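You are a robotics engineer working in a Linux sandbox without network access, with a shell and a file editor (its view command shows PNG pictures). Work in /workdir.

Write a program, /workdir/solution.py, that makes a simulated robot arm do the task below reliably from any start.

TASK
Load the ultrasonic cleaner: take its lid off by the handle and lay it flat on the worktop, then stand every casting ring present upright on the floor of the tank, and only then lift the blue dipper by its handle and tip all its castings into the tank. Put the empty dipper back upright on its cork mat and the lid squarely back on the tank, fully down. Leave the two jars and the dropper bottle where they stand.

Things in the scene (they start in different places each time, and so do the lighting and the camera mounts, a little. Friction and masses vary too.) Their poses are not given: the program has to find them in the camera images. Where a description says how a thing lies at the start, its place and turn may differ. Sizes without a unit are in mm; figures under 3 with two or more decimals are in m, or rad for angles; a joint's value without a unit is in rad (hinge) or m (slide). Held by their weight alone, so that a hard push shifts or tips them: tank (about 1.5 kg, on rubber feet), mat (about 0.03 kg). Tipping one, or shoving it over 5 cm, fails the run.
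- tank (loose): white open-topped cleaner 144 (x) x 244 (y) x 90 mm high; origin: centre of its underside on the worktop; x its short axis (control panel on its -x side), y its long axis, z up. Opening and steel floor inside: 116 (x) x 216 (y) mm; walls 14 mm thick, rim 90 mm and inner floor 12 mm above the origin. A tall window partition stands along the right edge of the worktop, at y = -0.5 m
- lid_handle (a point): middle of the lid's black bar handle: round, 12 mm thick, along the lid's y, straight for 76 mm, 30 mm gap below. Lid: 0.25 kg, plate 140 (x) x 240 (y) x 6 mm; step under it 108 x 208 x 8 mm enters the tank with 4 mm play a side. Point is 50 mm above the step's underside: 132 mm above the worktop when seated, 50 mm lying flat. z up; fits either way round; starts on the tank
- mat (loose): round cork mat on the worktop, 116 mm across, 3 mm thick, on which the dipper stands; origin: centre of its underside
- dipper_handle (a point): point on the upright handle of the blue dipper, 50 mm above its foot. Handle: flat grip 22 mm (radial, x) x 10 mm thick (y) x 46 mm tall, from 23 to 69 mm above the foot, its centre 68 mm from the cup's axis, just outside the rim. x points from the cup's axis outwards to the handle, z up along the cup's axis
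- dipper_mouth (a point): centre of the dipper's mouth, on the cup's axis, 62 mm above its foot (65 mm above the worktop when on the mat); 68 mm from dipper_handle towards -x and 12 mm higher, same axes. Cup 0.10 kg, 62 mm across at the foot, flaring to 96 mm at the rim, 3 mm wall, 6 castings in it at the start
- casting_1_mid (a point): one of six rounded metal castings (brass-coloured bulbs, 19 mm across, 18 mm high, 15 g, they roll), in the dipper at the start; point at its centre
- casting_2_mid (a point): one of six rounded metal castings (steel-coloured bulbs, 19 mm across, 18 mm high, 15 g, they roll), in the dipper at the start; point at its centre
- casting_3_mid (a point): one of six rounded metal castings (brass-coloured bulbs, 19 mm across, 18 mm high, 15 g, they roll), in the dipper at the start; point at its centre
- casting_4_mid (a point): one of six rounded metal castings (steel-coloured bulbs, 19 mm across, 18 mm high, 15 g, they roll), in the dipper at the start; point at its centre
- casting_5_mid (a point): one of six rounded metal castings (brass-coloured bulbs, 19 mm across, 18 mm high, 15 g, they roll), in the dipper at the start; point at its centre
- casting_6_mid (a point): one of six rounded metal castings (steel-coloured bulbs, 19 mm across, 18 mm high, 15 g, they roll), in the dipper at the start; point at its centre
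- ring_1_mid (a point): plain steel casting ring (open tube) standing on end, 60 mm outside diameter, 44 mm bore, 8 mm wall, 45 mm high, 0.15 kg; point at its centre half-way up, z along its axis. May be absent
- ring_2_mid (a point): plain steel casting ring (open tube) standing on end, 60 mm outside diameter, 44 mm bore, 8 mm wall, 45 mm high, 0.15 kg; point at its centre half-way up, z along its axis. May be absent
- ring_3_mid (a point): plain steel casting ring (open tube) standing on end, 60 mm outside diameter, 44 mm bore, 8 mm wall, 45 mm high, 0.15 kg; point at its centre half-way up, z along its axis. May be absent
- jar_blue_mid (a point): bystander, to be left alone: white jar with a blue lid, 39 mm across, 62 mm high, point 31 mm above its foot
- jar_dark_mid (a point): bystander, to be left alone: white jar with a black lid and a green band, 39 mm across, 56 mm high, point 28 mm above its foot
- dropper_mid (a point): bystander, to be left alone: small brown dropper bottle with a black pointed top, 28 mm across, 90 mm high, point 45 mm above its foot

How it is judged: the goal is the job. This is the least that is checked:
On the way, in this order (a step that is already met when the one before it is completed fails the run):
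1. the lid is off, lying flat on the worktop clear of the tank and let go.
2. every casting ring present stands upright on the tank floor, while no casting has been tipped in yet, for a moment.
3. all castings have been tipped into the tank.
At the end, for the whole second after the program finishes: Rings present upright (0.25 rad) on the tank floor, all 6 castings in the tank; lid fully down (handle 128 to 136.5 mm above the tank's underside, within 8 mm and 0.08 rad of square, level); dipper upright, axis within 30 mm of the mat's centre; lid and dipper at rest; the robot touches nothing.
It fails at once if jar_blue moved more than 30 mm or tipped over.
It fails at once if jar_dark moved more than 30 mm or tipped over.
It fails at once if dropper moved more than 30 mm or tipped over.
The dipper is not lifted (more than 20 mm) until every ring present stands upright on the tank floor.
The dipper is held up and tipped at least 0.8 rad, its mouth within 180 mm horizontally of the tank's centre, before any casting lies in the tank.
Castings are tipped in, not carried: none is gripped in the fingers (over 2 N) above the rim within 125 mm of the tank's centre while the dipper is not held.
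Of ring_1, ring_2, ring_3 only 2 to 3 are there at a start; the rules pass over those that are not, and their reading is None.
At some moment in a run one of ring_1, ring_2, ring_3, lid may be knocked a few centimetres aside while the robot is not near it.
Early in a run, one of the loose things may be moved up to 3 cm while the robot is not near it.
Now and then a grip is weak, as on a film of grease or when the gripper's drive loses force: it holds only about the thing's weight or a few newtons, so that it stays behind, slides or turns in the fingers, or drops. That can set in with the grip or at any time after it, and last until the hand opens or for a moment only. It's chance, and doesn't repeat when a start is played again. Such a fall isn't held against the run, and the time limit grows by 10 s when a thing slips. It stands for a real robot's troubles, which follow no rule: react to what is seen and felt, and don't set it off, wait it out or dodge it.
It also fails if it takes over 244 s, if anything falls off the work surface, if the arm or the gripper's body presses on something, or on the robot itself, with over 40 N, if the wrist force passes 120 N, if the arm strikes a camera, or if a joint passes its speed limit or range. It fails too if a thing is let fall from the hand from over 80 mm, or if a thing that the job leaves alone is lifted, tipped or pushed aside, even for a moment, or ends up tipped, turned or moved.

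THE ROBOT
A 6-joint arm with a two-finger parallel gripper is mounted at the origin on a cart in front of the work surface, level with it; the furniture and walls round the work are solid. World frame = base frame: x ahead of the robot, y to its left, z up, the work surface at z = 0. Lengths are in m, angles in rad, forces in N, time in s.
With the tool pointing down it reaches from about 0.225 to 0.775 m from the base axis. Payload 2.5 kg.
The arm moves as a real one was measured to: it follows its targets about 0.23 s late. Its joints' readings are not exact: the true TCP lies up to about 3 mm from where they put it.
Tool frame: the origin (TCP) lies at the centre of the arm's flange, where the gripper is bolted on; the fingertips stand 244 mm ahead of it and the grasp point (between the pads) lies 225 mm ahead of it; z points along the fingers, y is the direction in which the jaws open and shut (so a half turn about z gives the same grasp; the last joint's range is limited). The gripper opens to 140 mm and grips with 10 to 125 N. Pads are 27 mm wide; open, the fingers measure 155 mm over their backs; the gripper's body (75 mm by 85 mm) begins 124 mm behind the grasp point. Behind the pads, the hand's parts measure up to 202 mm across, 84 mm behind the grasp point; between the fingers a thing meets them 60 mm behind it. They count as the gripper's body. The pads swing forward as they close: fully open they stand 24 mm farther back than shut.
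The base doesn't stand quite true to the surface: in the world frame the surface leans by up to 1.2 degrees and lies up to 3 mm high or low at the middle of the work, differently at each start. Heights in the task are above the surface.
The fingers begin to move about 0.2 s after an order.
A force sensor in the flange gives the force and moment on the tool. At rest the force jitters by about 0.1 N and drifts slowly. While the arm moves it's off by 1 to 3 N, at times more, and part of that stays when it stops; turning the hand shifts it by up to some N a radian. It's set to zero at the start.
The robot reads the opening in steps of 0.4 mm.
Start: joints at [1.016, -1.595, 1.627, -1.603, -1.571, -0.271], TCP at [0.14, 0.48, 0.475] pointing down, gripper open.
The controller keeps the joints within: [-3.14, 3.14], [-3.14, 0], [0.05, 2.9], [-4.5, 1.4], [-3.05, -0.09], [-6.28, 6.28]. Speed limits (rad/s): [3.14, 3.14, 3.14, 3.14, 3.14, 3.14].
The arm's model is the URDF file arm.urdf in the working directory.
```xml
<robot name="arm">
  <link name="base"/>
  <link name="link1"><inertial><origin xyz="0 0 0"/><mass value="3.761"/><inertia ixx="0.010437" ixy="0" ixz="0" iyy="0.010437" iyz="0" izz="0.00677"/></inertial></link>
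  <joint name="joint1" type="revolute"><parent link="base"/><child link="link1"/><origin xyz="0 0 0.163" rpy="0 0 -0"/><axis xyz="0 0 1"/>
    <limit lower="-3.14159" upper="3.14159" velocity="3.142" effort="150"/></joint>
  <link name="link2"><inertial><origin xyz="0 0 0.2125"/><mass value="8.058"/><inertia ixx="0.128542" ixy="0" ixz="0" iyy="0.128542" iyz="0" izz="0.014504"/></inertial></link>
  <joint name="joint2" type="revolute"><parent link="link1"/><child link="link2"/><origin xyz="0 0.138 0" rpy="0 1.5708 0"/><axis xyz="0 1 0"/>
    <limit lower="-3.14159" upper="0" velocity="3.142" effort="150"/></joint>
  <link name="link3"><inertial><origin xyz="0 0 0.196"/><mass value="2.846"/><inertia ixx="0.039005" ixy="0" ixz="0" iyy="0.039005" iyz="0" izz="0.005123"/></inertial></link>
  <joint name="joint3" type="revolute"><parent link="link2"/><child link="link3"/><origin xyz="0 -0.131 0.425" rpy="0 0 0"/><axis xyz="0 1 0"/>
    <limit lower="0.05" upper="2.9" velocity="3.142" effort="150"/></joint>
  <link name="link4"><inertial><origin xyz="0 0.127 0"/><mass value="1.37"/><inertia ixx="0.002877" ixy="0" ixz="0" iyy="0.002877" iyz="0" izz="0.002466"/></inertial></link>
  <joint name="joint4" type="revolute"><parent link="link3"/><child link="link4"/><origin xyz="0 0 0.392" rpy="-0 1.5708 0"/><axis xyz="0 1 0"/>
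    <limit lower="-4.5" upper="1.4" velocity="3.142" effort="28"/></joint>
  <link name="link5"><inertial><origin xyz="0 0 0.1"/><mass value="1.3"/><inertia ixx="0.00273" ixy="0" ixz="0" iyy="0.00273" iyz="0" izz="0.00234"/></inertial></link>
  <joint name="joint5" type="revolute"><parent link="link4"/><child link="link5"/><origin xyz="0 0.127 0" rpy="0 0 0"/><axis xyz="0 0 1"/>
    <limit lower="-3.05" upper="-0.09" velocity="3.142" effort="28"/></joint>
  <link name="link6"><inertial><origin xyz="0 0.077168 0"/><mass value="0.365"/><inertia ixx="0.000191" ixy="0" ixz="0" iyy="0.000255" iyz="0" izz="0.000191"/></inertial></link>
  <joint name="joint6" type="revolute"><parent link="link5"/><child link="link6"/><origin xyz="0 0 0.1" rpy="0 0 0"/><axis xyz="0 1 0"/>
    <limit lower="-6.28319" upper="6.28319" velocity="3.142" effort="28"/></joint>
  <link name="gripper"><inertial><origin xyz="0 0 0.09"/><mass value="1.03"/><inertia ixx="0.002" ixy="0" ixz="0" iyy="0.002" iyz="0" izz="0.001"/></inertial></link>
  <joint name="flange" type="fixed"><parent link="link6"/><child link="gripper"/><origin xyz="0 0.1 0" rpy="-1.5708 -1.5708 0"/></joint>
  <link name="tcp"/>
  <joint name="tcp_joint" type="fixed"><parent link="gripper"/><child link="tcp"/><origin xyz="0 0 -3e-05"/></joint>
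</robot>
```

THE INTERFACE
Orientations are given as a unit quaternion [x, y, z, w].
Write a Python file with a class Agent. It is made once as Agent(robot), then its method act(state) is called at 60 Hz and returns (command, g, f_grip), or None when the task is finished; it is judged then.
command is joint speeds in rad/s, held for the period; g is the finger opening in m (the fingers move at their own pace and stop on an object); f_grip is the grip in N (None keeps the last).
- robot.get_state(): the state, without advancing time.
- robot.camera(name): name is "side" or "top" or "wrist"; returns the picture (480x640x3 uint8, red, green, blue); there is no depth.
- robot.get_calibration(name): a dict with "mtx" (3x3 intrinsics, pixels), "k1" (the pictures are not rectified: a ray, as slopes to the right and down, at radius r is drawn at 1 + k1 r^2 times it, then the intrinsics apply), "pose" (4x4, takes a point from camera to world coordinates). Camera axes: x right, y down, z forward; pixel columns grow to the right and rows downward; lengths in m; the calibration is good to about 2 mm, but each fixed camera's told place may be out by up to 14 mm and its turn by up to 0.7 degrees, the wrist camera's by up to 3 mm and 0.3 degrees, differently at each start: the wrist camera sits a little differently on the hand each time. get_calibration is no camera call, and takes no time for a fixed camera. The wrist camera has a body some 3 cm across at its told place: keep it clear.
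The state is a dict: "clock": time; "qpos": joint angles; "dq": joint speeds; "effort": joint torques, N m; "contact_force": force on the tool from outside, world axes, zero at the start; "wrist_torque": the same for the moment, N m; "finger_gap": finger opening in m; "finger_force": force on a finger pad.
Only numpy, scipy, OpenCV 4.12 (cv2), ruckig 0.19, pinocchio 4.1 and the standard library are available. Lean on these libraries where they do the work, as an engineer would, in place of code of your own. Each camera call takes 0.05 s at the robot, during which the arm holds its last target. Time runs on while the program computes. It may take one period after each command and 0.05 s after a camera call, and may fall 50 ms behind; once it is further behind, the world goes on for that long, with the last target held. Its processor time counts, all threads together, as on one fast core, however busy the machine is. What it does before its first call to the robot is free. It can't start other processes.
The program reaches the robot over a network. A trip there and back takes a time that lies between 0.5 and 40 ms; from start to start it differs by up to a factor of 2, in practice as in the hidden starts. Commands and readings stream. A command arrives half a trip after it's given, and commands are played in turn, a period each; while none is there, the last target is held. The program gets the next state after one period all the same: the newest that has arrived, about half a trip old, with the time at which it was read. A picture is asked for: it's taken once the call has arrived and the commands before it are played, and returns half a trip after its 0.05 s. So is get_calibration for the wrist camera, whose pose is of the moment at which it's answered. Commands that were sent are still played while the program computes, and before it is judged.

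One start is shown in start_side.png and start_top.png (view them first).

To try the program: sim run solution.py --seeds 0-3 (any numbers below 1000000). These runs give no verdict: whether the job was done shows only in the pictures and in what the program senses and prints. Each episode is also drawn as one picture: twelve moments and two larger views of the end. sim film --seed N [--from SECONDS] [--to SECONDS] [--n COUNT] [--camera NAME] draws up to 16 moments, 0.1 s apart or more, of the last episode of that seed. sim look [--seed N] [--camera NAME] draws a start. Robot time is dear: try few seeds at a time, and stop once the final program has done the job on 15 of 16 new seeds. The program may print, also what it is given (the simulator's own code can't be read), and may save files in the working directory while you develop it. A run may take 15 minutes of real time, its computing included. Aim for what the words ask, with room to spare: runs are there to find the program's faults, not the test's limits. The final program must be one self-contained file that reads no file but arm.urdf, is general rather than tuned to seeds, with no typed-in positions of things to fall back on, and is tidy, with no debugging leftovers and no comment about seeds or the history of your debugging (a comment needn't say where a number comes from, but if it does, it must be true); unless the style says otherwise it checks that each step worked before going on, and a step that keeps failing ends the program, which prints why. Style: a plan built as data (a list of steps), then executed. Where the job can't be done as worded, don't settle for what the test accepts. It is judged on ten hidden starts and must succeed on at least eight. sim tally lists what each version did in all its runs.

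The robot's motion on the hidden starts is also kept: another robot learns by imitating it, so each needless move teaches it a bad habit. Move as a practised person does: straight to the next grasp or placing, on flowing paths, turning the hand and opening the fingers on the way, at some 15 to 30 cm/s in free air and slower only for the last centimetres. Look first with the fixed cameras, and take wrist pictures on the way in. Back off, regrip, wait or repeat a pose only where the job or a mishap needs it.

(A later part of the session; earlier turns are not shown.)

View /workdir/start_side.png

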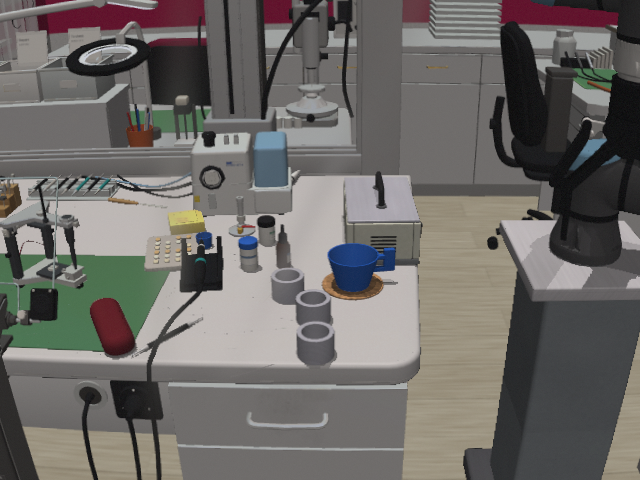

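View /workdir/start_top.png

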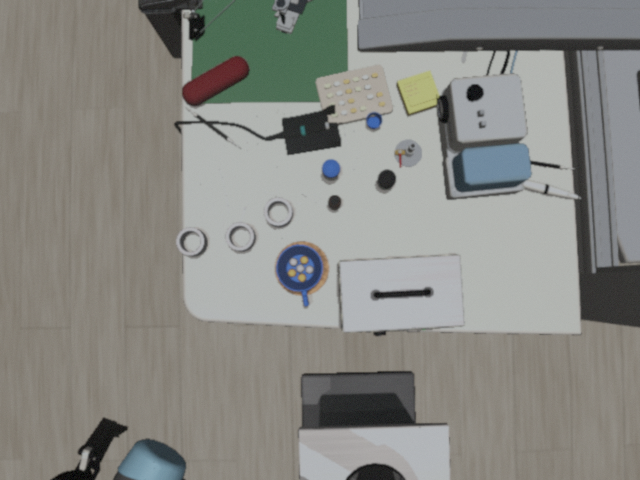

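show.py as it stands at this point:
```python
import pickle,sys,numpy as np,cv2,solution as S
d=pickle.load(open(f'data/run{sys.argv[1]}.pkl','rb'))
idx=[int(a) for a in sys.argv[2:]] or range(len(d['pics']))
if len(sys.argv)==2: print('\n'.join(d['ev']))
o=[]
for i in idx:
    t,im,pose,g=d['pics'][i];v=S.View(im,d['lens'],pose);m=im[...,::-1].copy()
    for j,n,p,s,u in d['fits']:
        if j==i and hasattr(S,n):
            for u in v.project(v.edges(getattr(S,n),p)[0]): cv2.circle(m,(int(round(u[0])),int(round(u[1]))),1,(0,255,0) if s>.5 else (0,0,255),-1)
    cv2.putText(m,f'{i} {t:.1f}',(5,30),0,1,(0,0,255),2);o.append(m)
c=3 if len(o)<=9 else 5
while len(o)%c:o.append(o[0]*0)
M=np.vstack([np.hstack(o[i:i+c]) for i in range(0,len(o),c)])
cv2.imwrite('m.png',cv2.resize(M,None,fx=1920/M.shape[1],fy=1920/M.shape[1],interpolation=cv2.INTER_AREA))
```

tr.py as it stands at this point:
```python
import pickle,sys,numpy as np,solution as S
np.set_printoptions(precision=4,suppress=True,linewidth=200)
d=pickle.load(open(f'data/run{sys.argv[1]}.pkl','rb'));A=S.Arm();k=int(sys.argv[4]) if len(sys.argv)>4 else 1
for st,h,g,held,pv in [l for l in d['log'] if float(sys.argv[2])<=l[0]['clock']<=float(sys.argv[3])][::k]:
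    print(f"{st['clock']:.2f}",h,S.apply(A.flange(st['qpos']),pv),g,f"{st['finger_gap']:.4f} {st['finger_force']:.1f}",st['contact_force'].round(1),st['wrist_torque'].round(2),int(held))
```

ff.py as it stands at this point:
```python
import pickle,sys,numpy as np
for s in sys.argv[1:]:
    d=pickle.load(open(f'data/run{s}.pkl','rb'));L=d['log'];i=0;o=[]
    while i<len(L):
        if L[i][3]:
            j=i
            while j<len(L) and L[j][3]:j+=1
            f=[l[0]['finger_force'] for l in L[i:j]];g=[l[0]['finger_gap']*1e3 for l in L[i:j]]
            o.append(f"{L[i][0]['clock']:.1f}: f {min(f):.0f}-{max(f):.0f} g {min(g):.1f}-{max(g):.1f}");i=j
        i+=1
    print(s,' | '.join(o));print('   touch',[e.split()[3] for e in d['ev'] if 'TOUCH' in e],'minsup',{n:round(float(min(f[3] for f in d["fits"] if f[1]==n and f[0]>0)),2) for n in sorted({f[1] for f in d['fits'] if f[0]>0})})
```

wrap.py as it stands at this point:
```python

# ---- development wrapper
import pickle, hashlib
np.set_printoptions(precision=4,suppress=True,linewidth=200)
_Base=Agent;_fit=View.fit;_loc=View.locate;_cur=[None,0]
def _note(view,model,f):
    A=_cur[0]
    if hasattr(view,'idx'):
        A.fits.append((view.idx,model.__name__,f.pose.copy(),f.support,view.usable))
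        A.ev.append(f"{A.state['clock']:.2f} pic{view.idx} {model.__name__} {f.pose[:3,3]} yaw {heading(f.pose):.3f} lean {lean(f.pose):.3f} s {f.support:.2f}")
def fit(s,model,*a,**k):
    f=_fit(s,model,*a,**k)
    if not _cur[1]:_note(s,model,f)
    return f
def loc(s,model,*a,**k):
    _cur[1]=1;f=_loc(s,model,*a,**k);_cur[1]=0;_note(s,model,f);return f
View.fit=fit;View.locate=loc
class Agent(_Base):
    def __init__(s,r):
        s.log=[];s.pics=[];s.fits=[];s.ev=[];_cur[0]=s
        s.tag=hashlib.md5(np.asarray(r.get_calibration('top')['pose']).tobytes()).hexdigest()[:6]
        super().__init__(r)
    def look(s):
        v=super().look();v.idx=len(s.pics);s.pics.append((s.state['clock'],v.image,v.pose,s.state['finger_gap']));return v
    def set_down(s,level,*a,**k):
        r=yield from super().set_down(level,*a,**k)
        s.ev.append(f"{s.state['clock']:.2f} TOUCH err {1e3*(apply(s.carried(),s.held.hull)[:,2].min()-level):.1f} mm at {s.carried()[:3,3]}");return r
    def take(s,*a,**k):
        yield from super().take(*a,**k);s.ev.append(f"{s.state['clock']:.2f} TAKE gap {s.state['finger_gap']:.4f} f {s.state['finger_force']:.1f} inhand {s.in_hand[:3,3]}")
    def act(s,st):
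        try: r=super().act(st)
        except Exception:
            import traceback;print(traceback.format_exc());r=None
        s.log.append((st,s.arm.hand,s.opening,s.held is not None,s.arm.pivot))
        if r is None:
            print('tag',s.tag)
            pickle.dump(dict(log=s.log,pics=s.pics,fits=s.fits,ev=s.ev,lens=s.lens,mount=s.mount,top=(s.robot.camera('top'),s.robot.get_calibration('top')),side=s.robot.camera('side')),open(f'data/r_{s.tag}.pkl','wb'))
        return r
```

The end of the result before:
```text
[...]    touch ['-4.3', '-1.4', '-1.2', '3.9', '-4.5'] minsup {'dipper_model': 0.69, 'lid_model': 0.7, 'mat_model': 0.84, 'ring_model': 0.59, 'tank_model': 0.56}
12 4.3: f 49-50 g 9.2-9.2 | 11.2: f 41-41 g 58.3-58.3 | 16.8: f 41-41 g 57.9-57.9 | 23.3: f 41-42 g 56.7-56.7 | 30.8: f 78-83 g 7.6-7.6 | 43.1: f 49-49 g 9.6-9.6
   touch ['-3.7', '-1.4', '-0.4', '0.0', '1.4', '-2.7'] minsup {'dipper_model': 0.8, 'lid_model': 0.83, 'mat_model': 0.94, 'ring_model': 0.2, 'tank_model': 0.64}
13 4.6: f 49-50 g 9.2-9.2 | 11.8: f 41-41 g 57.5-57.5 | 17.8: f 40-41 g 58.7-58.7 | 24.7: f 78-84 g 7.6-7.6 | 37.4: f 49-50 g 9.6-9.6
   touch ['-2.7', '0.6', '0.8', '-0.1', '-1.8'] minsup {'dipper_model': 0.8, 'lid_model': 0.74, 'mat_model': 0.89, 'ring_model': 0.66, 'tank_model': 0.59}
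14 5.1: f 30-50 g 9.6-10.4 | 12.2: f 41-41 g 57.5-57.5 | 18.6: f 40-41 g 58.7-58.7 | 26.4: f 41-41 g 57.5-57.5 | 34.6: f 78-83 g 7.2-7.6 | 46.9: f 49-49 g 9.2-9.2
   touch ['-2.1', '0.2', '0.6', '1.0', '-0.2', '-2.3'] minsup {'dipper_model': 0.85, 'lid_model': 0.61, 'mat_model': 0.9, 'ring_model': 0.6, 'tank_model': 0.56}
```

```bash
cd /workdir; for s in 10 12; do python show.py $s | grep -B3 -A8 -E "ring_model.* s 0\.[0-4]" | head -30; echo; done
cat > fin.py <<'E'
import pickle,sys,numpy as np,cv2
o=[]
for s in sys.argv[1:]:
    d=pickle.load(open(f'data/run{s}.pkl','rb'))
    a=d['top'][0][120:360,160:610,::-1].copy();cv2.putText(a,s,(5,25),0,.9,(0,0,255),2)
    b=cv2.resize(d['tankpic'][...,::-1],(320,240),interpolation=cv2.INTER_AREA) if 'tankpic' in d else cv2.resize(d['pics'][-4][1][...,::-1],(320,240),interpolation=cv2.INTER_AREA)
    c=cv2.resize(d['side'][130:400,170:450,::-1],(230,240))
    o.append(np.hstack([a,b,c]))
    t=np.array([l[0]['clock'] for l in d['log']]);g=np.diff(t);print(s,'gaps>0.1',[(round(t[i],1),round(g[i],2)) for i in np.where(g>.1)[0]] )
if len(o)%2:o.append(o[0]*0)
cv2.imwrite('m.png',np.vstack([np.hstack(o[i:i+2]) for i in range(0,len(o),2)]))
E
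python fin.py 9 10 11 12 13 14 2 5 6 7 | sed 's/np.float64//g'
```

View /workdir/m.png

```text
20.73 pic9 ring_model [ 0.5323 -0.0801  0.1129] yaw -0.001 lean 0.014 s 0.76
20.73 pic9 tank_model [ 0.5262 -0.0881 -0.0032] yaw -0.081 lean 0.021 s 0.60
20.73 pic9 tank_model [ 0.5259 -0.0881 -0.0031] yaw -0.084 lean 0.021 s 0.61
20.73 pic9 ring_model [ 0.5319 -0.0196  0.0101] yaw 0.000 lean 0.017 s 0.22
20.73 pic9 ring_model [ 0.5588 -0.0241  0.0095] yaw 0.000 lean 0.016 s 0.80
20.73 pic9 ring_model [ 0.5576 -0.0325  0.01  ] yaw 0.000 lean 0.017 s 0.29
20.73 pic9 ring_model [ 0.5577 -0.0158  0.0099] yaw 0.000 lean 0.017 s 0.29
20.73 pic9 ring_model [ 0.564  -0.0159  0.01  ] yaw 0.000 lean 0.016 s 0.28
20.73 pic9 ring_model [ 0.5466 -0.0291  0.01  ] yaw 0.000 lean 0.016 s 0.29
21.89 TOUCH err 0.3 mm at [ 0.5273 -0.0845  0.01  ]
22.65 pic10 ring_model [ 0.5273 -0.0845  0.0098] yaw 0.000 lean 0.015 s 0.66
24.07 pic11 ring_model [ 0.6524  0.254  -0.0047] yaw -0.000 lean 0.000 s 0.73
25.35 TAKE gap 0.0587 f 41.3 inhand [-0.0002  0.      0.2665]
27.90 pic12 ring_model [ 0.5249 -0.1427  0.1139] yaw 0.510 lean 0.015 s 0.70
27.90 pic12 ring_model [ 0.5585 -0.0238  0.0092] yaw 0.000 lean 0.016 s 0.79
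27.90 pic12 ring_model [ 0.5267 -0.0844  0.0092] yaw 0.000 lean 0.014 s 0.79
29.08 TOUCH err -0.3 mm at [ 0.5222 -0.1524  0.0094]

18.68 pic9 ring_model [0.5047 0.0408 0.1144] yaw -0.001 lean 0.030 s 0.72
18.68 pic9 tank_model [ 0.502   0.0323 -0.0018] yaw 0.099 lean 0.020 s 0.64
18.68 pic9 tank_model [ 0.5022  0.0317 -0.0019] yaw 0.085 lean 0.020 s 0.64
18.68 pic9 ring_model [0.4948 0.1013 0.0095] yaw 0.000 lean 0.026 s 0.20
18.68 pic9 ring_model [0.5173 0.1033 0.009 ] yaw 0.000 lean 0.026 s 0.84
18.68 pic9 ring_model [0.5078 0.1054 0.0095] yaw 0.000 lean 0.026 s 0.28
18.68 pic9 ring_model [0.5192 0.0941 0.0093] yaw 0.000 lean 0.026 s 0.25
18.68 pic9 ring_model [0.5196 0.1111 0.0094] yaw 0.000 lean 0.026 s 0.30
18.68 pic9 ring_model [0.5244 0.1077 0.0093] yaw 0.000 lean 0.026 s 0.32
19.89 TOUCH err -0.4 mm at [0.5009 0.0361 0.0108]
20.64 pic10 ring_model [0.5009 0.036  0.0103] yaw -0.000 lean 0.025 s 0.74
22.03 pic11 ring_model [ 0.5519  0.3803 -0.0068] yaw 0.000 lean 0.000 s 0.86
23.30 TAKE gap 0.0567 f 41.9 inhand [-0.0001  0.      0.2683]
25.85 pic12 ring_model [ 0.5099 -0.0253  0.1142] yaw -0.001 lean 0.026 s 0.74
25.85 pic12 ring_model [0.5167 0.1034 0.0089] yaw 0.000 lean 0.025 s 0.82
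25.85 pic12 ring_model [0.5003 0.036  0.0097] yaw -0.000 lean 0.025 s 0.85
27.00 TOUCH err 0.0 mm at [ 0.5078 -0.0316  0.0111]

9 gaps>0.1 [((0.0), (0.58)), ((41.8), (0.14))]
10 gaps>0.1 [((0.0), (0.57)), ((3.4), (0.13))]
11 gaps>0.1 [((0.0), (0.58))]
12 gaps>0.1 [((0.0), (0.56))]
13 gaps>0.1 [((0.0), (0.56))]
14 gaps>0.1 [((0.0), (0.59)), ((21.0), (0.12))]
2 gaps>0.1 [((0.0), (0.63)), ((3.8), (0.15)), ((13.3), (0.12)), ((35.4), (0.13))]
5 gaps>0.1 [((0.0), (0.52)), ((3.1), (0.12))]
6 gaps>0.1 [((0.0), (0.6)), ((13.6), (0.32)), ((23.5), (0.12)), ((32.0), (0.15))]
7 gaps>0.1 [((0.0), (0.62)), ((3.0), (0.16)), ((19.3), (0.25))]
```

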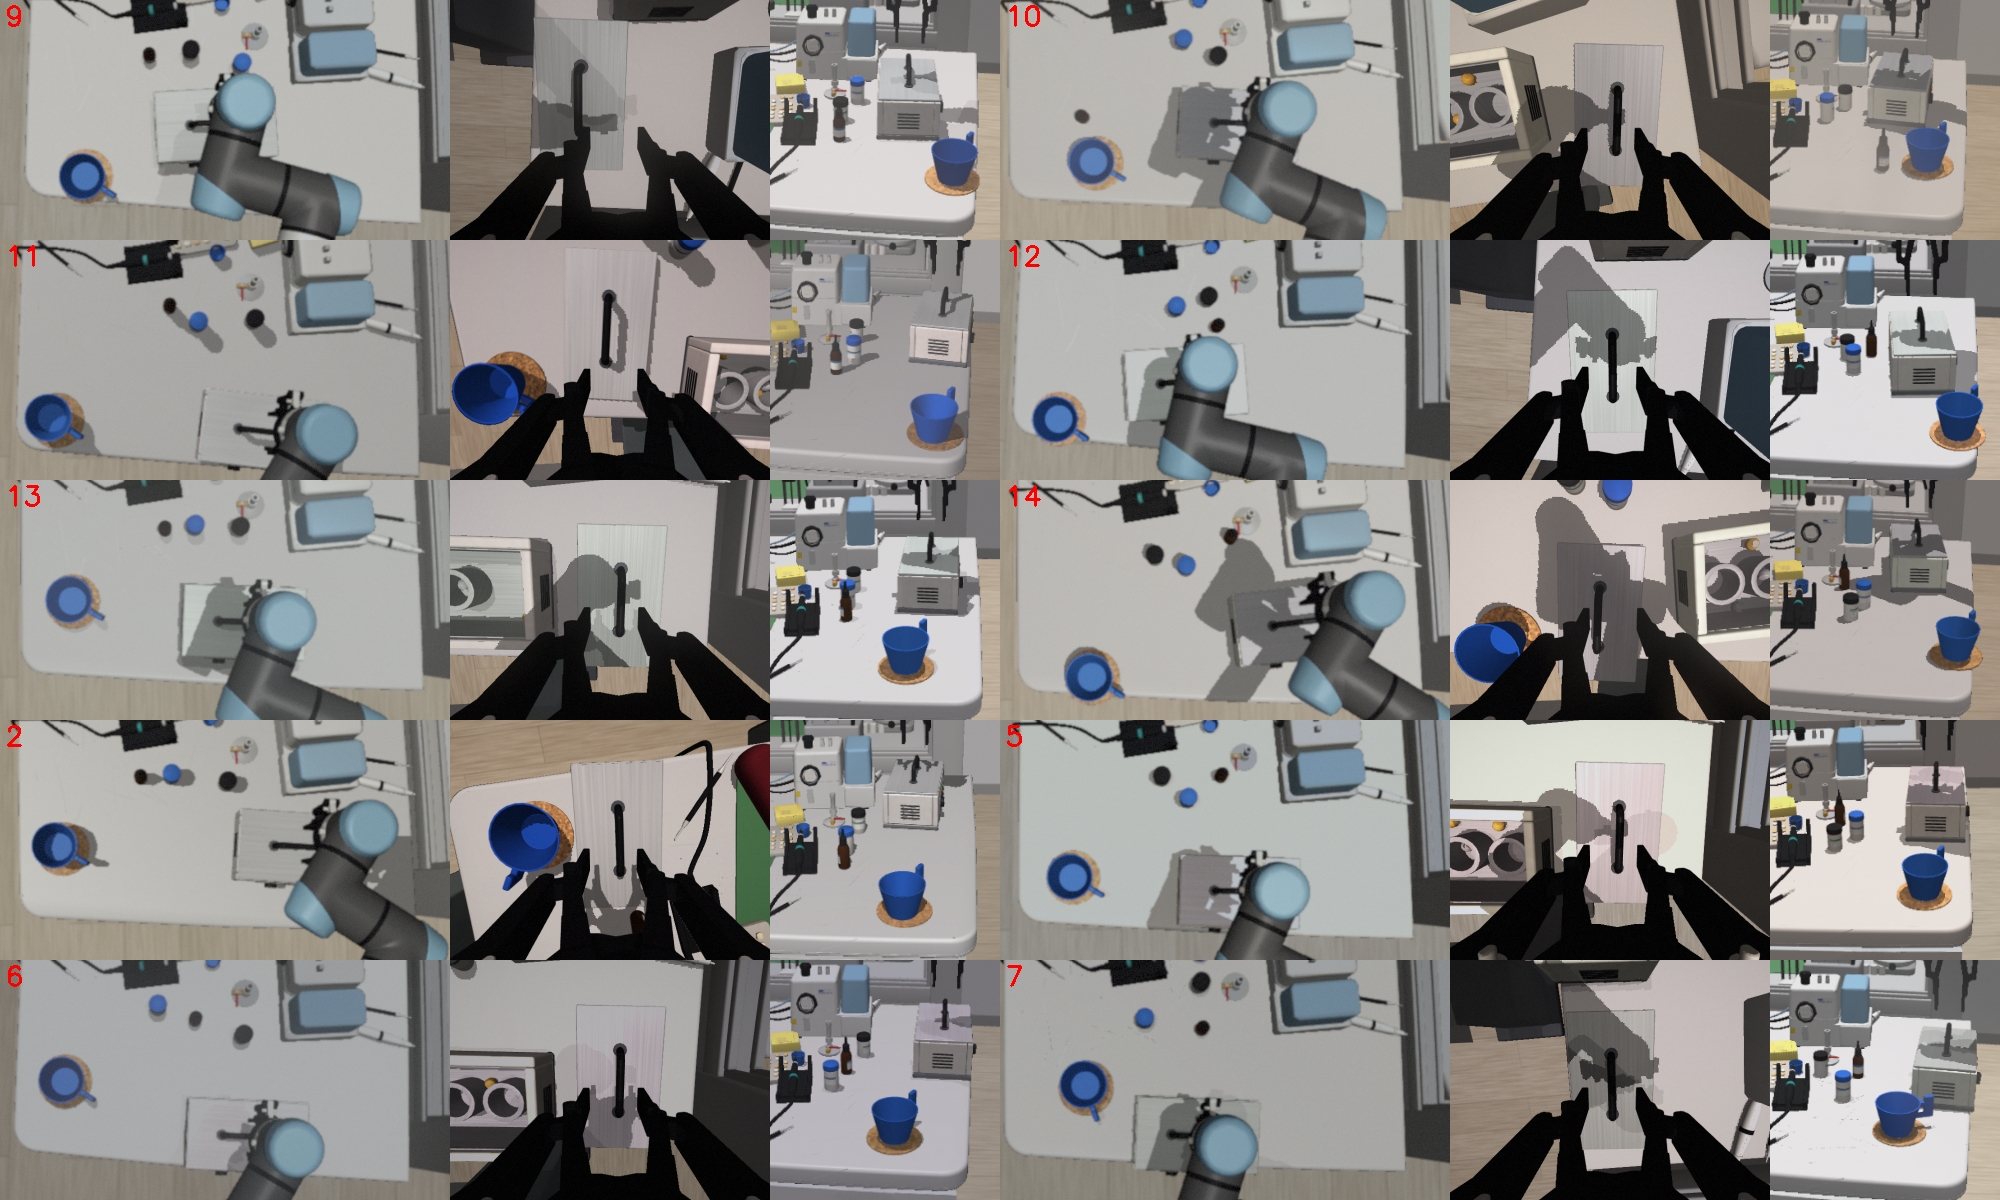

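```bash
cd /workdir; python - <<'E'
s=open('wrap.py').read()
s=s.replace("        s.log.append(","""        if r is not None: r=s.inject(r)
        if r is not None and s.scene and not hasattr(s,'tankpic') and s.poured and s.held is DIPPER and s.dipper_is_over_mat() and s.arm.hand[2]<.07: s.tankpic=s.robot.camera('top')
        s.log.append(""")
s=s.replace("mount=s.mount,","mount=s.mount,**({'tanktop':s.tankpic} if hasattr(s,'tankpic') else {}),")
s=s.replace("    def act(","""    poured=False;ntake=0;t_take=0;until_t=0;mode=None
    def pour(s):
        yield from super().pour();s.poured=True
    def inject(s,r):
        t=s.state['clock']
        for j in list(INJ.get(s.tag,[])):
            n,delay,dur,g,f=j
            if s.held and s.ntake==n and t>s.t_take+delay:
                INJ[s.tag].remove(j);s.until_t=t+dur;s.mode=(g,f);print(f'{t:.1f} inject',j,s.carried()[:3,3])
        if t<s.until_t and s.held: return r[0],s.mode[0],s.mode[1]
        s.until_t=0
        return r
    def place_ring(s,key):
        if s.tag in INWARD and len(s.scene.loaded)==INWARD[s.tag][0]:
            d=np.array([*INWARD.pop(s.tag)[1:],0]);sc=s.scene;f=sc.ring_slot;good=f(sc.loaded.values());sc.ring_slot=lambda l:good@frame(d)
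            yield from super().place_ring(key);del sc.ring_slot;sc.loaded[key]=good
        else: yield from super().place_ring(key)
    def act(""")
s=s.replace("yield from super().take(*a,**k);","yield from super().take(*a,**k);s.ntake+=1;s.t_take=s.state['clock'];")
s=s.replace("class Agent(_Base):","INJ={};INWARD={}\n#INJ\nclass Agent(_Base):")
open('wrap.py','w').write(s)
E
cat > goi.sh <<'E'
cat solution.py wrap.py | sed "s/^#INJ/$2/" > dev.py; sim run dev.py --seeds $1 | tee last.log
grep -E "^seed [0-9]+:|tag " last.log | awk '/^seed/{gsub(":","",$2);s=$2} /tag /{print "mv data/r_"$2".pkl data/run"s".pkl"}' | sh
E
sh goi.sh 9-9 "INWARD={'65be7e':(0,0.005,-0.04)};INJ={'65be7e':[(1,1.3,.5,.016,10),(8,0.0,9,.0099,10)]}"; sh goi.sh 13-13 "INJ={'c01ad8':[(2,0.75,.4,.063,10),(5,0.9,.35,.0101,10),(6,1.3,.5,.016,10),(7,1.3,.5,.016,10)]}"
```

```text
seed 9: ran (64.58 s, 1.08 s of it while the program computed)
  peaks (forces smoothed over 0.04 s; joint_speed as a share of its limit): {'wrist_N': 15.61, 'joint_speed': 0.47}
  printed:
    5.6 inject (1, 1.3, 0.5, 0.016, 10) [ 0.5014 -0.1836  0.1121]
    6.3 s, lay the lid on the worktop: the lid slipped from the fingers
    20.0 s, stand ring 2 in the tank: a ring in the tank has been knocked into the way
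    59.2 inject (8, 0.0, 9, 0.0099, 10) [ 0.4285 -0.2483 -0.001 ]
    Done.
    tag 65be7e
seed 9 drawn, picture: /workdir/pics/film_72_9.png
1 run
seed 13: ran (40.9 s, 1.22 s of it while the program computed)
  peaks (forces smoothed over 0.04 s; joint_speed as a share of its limit): {'wrist_N': 14.57, 'joint_speed': 0.66}
  printed:
    12.7 inject (2, 0.75, 0.4, 0.063, 10) [0.6586 0.1614 0.0993]
    13.4 s, stand ring 1 in the tank: the ring slipped from the fingers
    17.6 s, stand ring 1 in the tank: the ring slipped from the fingers
    28.4 inject (5, 0.9, 0.35, 0.0101, 10) [0.6576 0.2444 0.1099]
    35.8 inject (6, 1.3, 0.5, 0.016, 10) [0.5072 0.1725 0.1158]
    36.2 s, tip the castings in: the dipper has slid or turned in the fingers
    37.0 s, tip the castings in: the dipper slipped from the fingers
    38.2 s, tip the castings in: the dipper is not where it was expected
    38.7 s, tip the castings in: the dipper is not where it was expected
    39.2 s, tip the castings in: the dipper is not where it was expected
    Stopped: could not tip the castings in in 5 attempts.
    tag c01ad8
seed 13 drawn, picture: /workdir/pics/film_73_13.png
1 run
```

```bash
cd /workdir; python show.py 9 | grep -E "TAKE|TOUCH"; python tr.py 13 35.7 37.2 4;python tr.py 9 5.6 6.4 3; python show.py 13 | sed -n 12,42p; sim film --seed 13 --from 35.7 --to 38.5 --n 12 --camera side
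```

View /workdir/m.png

```text
4.26 TAKE gap 0.0096 f 49.6 inhand [-0.0003  0.      0.2751]
12.12 TAKE gap 0.0587 f 40.1 inhand [0.0002 0.     0.2678]
14.92 TOUCH err 0.7 mm at [0.5389 0.0278 0.0099]
17.91 TAKE gap 0.0571 f 41.1 inhand [-0.      0.      0.2669]
22.79 TOUCH err 1.1 mm at [ 0.5839  0.236  -0.0041]
26.88 TAKE gap 0.0587 f 39.8 inhand [-0.0004  0.      0.2666]
30.05 TOUCH err 1.1 mm at [0.5308 0.0673 0.0104]
32.75 TAKE gap 0.0583 f 40.6 inhand [-0.      0.      0.2679]
35.77 TOUCH err 0.9 mm at [ 0.5361 -0.0025  0.0101]
39.26 TAKE gap 0.0583 f 40.9 inhand [-0.0001  0.      0.2684]
42.76 TOUCH err 1.2 mm at [ 0.5413 -0.0702  0.0103]
46.50 TAKE gap 0.0080 f 77.8 inhand [0.0484 0.     0.296 ]
54.76 TOUCH err 1.5 mm at [0.4259 0.2683 0.0009]
59.17 TAKE gap 0.0096 f 49.2 inhand [-0.0004  0.      0.2751]
62.06 TOUCH err 0.4 mm at [ 0.5359 -0.0016  0.0803]
35.70 [0.51   0.1521 0.1573 0.314  0.1583] [0.5163 0.188  0.1567] 0.0 0.0076 77.9 [-1.   0.4 -0.8] [-0.13  0.65 -0.07] 1
35.77 [0.5071 0.1336 0.1573 0.3666 0.1325] [0.5134 0.1696 0.1568] 0.0 0.0076 77.8 [ 2.3  1.5 -0.5] [-0.14  0.55 -0.05] 1
35.83 [0.5042 0.1152 0.1573 0.4193 0.1067] [0.5106 0.1512 0.1569] 0.0 0.0076 77.8 [ 1.6  3.1 -0.7] [-0.16  0.5  -0.05] 1
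35.90 [0.5013 0.0967 0.1573 0.472  0.081 ] [0.5077 0.1329 0.1569] 0.0 0.0076 77.8 [ 0.8  2.1 -1.5] [-0.16  0.43 -0.05] 1
35.97 [0.4984 0.0783 0.1573 0.5247 0.0552] [0.5047 0.1145 0.1569] 0.0 0.0100 6.7 [ 1.3  0.6 -4.3] [-0.17  0.39 -0.05] 1
36.03 [0.4955 0.0599 0.1573 0.5774 0.0295] [0.502  0.0961 0.1572] 0.0 0.0160 0.0 [ 1.9  2.3 -2. ] [-0.08  0.12 -0.05] 1
36.10 [0.4926 0.0414 0.1573 0.6301 0.0037] [0.4991 0.0778 0.1572] 0.0 0.0160 3.2 [ 4.3  3.5 -2.4] [ 0.4  -0.37  0.03] 1
36.27 [ 0.4897  0.023   0.1573  0.6827 -0.022 ] [0.4918 0.0334 0.1572] 0.0 0.0160 4.3 [-0.3  1.3 -0.1] [-0.11  0.04  0.02] 1
36.33 [ 0.4869  0.0056  0.1573  0.7326 -0.0464] [0.4894 0.0209 0.1572] 0.0 0.0160 0.1 [1.5 2.9 0.1] [-0.02 -0.02 -0.02] 1
36.40 [ 0.4846 -0.0093  0.1573  0.775  -0.0672] [0.4872 0.0095 0.1573] 0.0 0.0160 0.0 [1.3 3.  1.1] [ 0.05 -0.04 -0.02] 1
36.47 [ 0.4828 -0.0206  0.1573  0.8074 -0.083 ] [ 0.4853 -0.0023  0.1573] 0.0 0.0160 0.0 [ 2.7  1.6 -0.3] [ 0.02 -0.08 -0.01] 1
36.53 [ 0.4816 -0.0284  0.1573  0.8296 -0.0939] [ 0.4837 -0.0132  0.1573] 0.0 0.0024 0.0 [ 2.3  1.2 -1.2] [ 0.01 -0.1  -0.01] 1
36.60 [ 0.4809 -0.0326  0.1573  0.8417 -0.0998] [ 0.4824 -0.0222  0.1573] 0.0 0.0000 0.0 [ 1.5  1.2 -0.5] [ 0.01 -0.13 -0.01] 1
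36.67 [ 0.4807 -0.0339  0.1573  0.8455 -0.1016] [ 0.4815 -0.0286  0.1573] 0.0 0.0000 0.0 [1.6 1.7 0.3] [ 0.   -0.12 -0.01] 1
36.73 [ 0.4807 -0.034   0.1573  0.8458 -0.1017] [ 0.481  -0.0322  0.1573] 0.0 0.0000 0.0 [ 0.2  1.7 -0.3] [ 0.04 -0.13 -0.02] 1
36.80 [ 0.4807 -0.034   0.1573  0.8458 -0.1017] [ 0.4807 -0.0336  0.1572] 0.0 0.0000 0.0 [ 2.1  2.5 -0.1] [ 0.09 -0.12 -0.01] 1
36.87 [ 0.4807 -0.034   0.1573  0.8458 -0.1017] [ 0.4807 -0.034   0.1572] 0.0 0.0000 0.0 [1.1 2.5 0.2] [ 0.12 -0.12 -0.03] 1
37.03 [ 0.4843 -0.0181  0.1438  0.8458 -0.1017] [ 0.4843 -0.0183  0.1438] 0.045 0.0000 0.0 [ 1.   2.4 -0.2] [ 0.13 -0.13 -0.02] 0
37.10 [ 0.4843 -0.0181  0.1438  0.8458 -0.1017] [ 0.4843 -0.0182  0.1438] 0.045 0.0000 0.0 [1.2 2.3 0.1] [ 0.14 -0.12 -0.03] 0
37.17 [ 0.4843 -0.0181  0.1438  0.8458 -0.1017] [ 0.4843 -0.0182  0.1439] 0.045 0.0000 0.0 [ 1.4  2.3 -0. ] [ 0.13 -0.13 -0.02] 0
5.61 [ 0.4923 -0.2288  0.1624  1.6475  0.    ] [ 0.4996 -0.1924  0.1622] 0.0 0.0096 49.3 [ 0.7  0.8 -3.1] [-0.01  0.   -0.01] 1
5.66 [ 0.4896 -0.2423  0.1624  1.6475  0.    ] [ 0.497  -0.2062  0.1622] 0.0 0.0096 49.3 [-0.6  0.3 -2.7] [-0.01  0.01  0.  ] 1
5.71 [ 0.4872 -0.2549  0.1624  1.6474  0.    ] [ 0.4943 -0.2199  0.1622] 0.0 0.0096 49.3 [ 0.5 -1.7 -2.3] [-0.03  0.01 -0.01] 1
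5.81 [ 0.4853 -0.266   0.1624  1.6473  0.    ] [ 0.4891 -0.2459  0.1622] 0.0 0.0144 0.0 [-0.5 -0.3 -0.9] [-0.21  0.02 -0.01] 1
5.86 [ 0.4842 -0.2751  0.1624  1.6471  0.    ] [ 0.4871 -0.2563  0.1623] 0.0 0.0160 0.0 [ 0.2  0.7 -1.2] [-0.1   0.03 -0.02] 1
5.91 [ 0.4834 -0.2821  0.1624  1.6469  0.    ] [ 0.4854 -0.2654  0.1623] 0.0 0.0160 0.0 [-0.5  1.2 -0.4] [-0.1   0.05 -0.02] 1
5.96 [ 0.4826 -0.2872  0.1624  1.6467  0.    ] [ 0.4843 -0.2733  0.1623] 0.0 0.0160 0.0 [ 0.1  0.7 -0.7] [-0.1   0.02 -0.02] 1
6.01 [ 0.4818 -0.2903  0.1624  1.6466  0.    ] [ 0.4834 -0.2799  0.1623] 0.0 0.0160 0.0 [ 0.9  0.6 -0.7] [-0.13  0.01 -0.01] 1
6.06 [ 0.4811 -0.2916  0.1622  1.6464  0.    ] [ 0.4827 -0.2851  0.1624] 0.0 0.0160 0.0 [ 0.6  0.1 -0.6] [-0.13  0.   -0.01] 1
6.11 [ 0.4808 -0.2919  0.161   1.6462  0.    ] [ 0.482  -0.2886  0.1623] 0.0 0.0160 0.0 [ 0.2  0.1 -0.3] [-0.13  0.   -0.02] 1
6.16 [ 0.4808 -0.2919  0.1579  1.6462  0.    ] [ 0.4814 -0.2907  0.1621] 0.0 0.0160 0.0 [ 0.2  0.3 -0.7] [-0.09  0.03 -0.01] 1
6.21 [ 0.4808 -0.2919  0.1523  1.6462  0.    ] [ 0.4811 -0.2917  0.1613] 0.0 0.0160 0.0 [ 0.3  1.2 -0.1] [-0.05  0.03 -0.01] 1
6.26 [ 0.4808 -0.2919  0.1441  1.6462  0.    ] [ 0.481  -0.2921  0.1589] 0.0 0.0160 0.0 [0.2 1.2 0.9] [-0.02  0.01 -0.01] 1
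6.31 [ 0.4808 -0.2919  0.1338  1.6462  0.    ] [ 0.481  -0.2923  0.1547] 0.0 0.0100 0.0 [0.  0.8 1.5] [-0.  0. -0.] 1
6.36 [ 0.4808 -0.2919  0.1222  1.6462  0.    ] [ 0.4811 -0.2924  0.1479] 0.055 0.0008 0.0 [-0.1  1.9  0.7] [-0.01  0.   -0.01] 0
15.03 pic6 ring_model [ 0.6172  0.1314 -0.0049] yaw 0.000 lean 0.000 s 0.81
15.03 pic6 ring_model [ 0.6173  0.1315 -0.0057] yaw 0.000 lean 0.001 s 0.82
15.03 pic6 ring_model [0.5004 0.0213 0.0267] yaw -0.044 lean 1.571 s 0.76
15.03 pic6 ring_model [0.5004 0.0212 0.0264] yaw -0.044 lean 1.571 s 0.76
15.03 pic6 ring_model [0.6163 0.1308 0.0003] yaw 0.000 lean 0.000 s 0.74
15.03 pic6 ring_model [ 0.617   0.1313 -0.0036] yaw 0.000 lean 0.001 s 0.80
15.03 pic6 ring_model [0.6207 0.1115 0.0386] yaw 1.936 lean 1.571 s 0.46
15.03 pic6 ring_model [0.6205 0.1114 0.0374] yaw 1.936 lean 1.571 s 0.48
16.18 pic7 ring_model [ 0.6179  0.1312 -0.004 ] yaw 0.000 lean 0.000 s 0.65
17.22 TAKE gap 0.0575 f 40.7 inhand [0.0002 0.     0.2676]
19.53 pic8 ring_model [ 0.6174  0.1307 -0.0057] yaw 0.000 lean 0.000 s 0.85
19.53 pic8 ring_model [ 0.6174  0.1306 -0.007 ] yaw 0.000 lean 0.000 s 0.85
19.53 pic8 ring_model [0.6087 0.1207 0.0276] yaw 1.516 lean 1.571 s 0.54
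19.53 pic8 ring_model [0.609  0.1208 0.0284] yaw 1.519 lean 1.571 s 0.53
19.53 pic8 ring_model [0.6174 0.1311 0.0004] yaw 0.000 lean 0.000 s 0.75
19.53 pic8 ring_model [ 0.6174  0.1308 -0.0041] yaw 0.000 lean 0.000 s 0.83
19.53 pic8 ring_model [0.7608 0.1288 0.0376] yaw 1.718 lean 1.571 s 0.67
19.53 pic8 ring_model [0.7656 0.1295 0.0367] yaw 1.717 lean 1.571 s 0.79
20.64 pic9 ring_model [ 0.6177  0.1308 -0.0035] yaw 0.000 lean 0.000 s 0.62
21.68 TAKE gap 0.0567 f 42.7 inhand [0.0002 0.     0.2671]
23.27 pic10 ring_model [0.4956 0.0132 0.112 ] yaw -0.487 lean 0.010 s 0.69
23.27 pic10 tank_model [ 0.4825 -0.064  -0.0033] yaw -0.053 lean 0.014 s 0.70
23.27 pic10 tank_model [ 0.4824 -0.064  -0.0032] yaw -0.053 lean 0.014 s 0.70
24.34 TOUCH err 1.2 mm at [0.4867 0.0051 0.0108]
25.11 pic11 ring_model [0.487  0.0047 0.0096] yaw 0.000 lean 0.013 s 0.67
26.27 pic12 ring_model [ 0.6664  0.2535 -0.004 ] yaw 0.000 lean 0.000 s 0.77
27.44 TAKE gap 0.0587 f 40.9 inhand [0.0001 0.     0.268 ]
29.74 pic13 ring_model [ 0.4929 -0.0552  0.1118] yaw -0.490 lean 0.007 s 0.70
29.74 pic13 tank_model [ 0.483  -0.0631 -0.0028] yaw -0.050 lean 0.014 s 0.59
29.74 pic13 tank_model [ 0.483  -0.0631 -0.0028] yaw -0.049 lean 0.014 s 0.59
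29.74 pic13 ring_model [0.4866 0.005  0.0091] yaw 0.000 lean 0.013 s 0.85
picture: /workdir/pics/part_3_13.png
```

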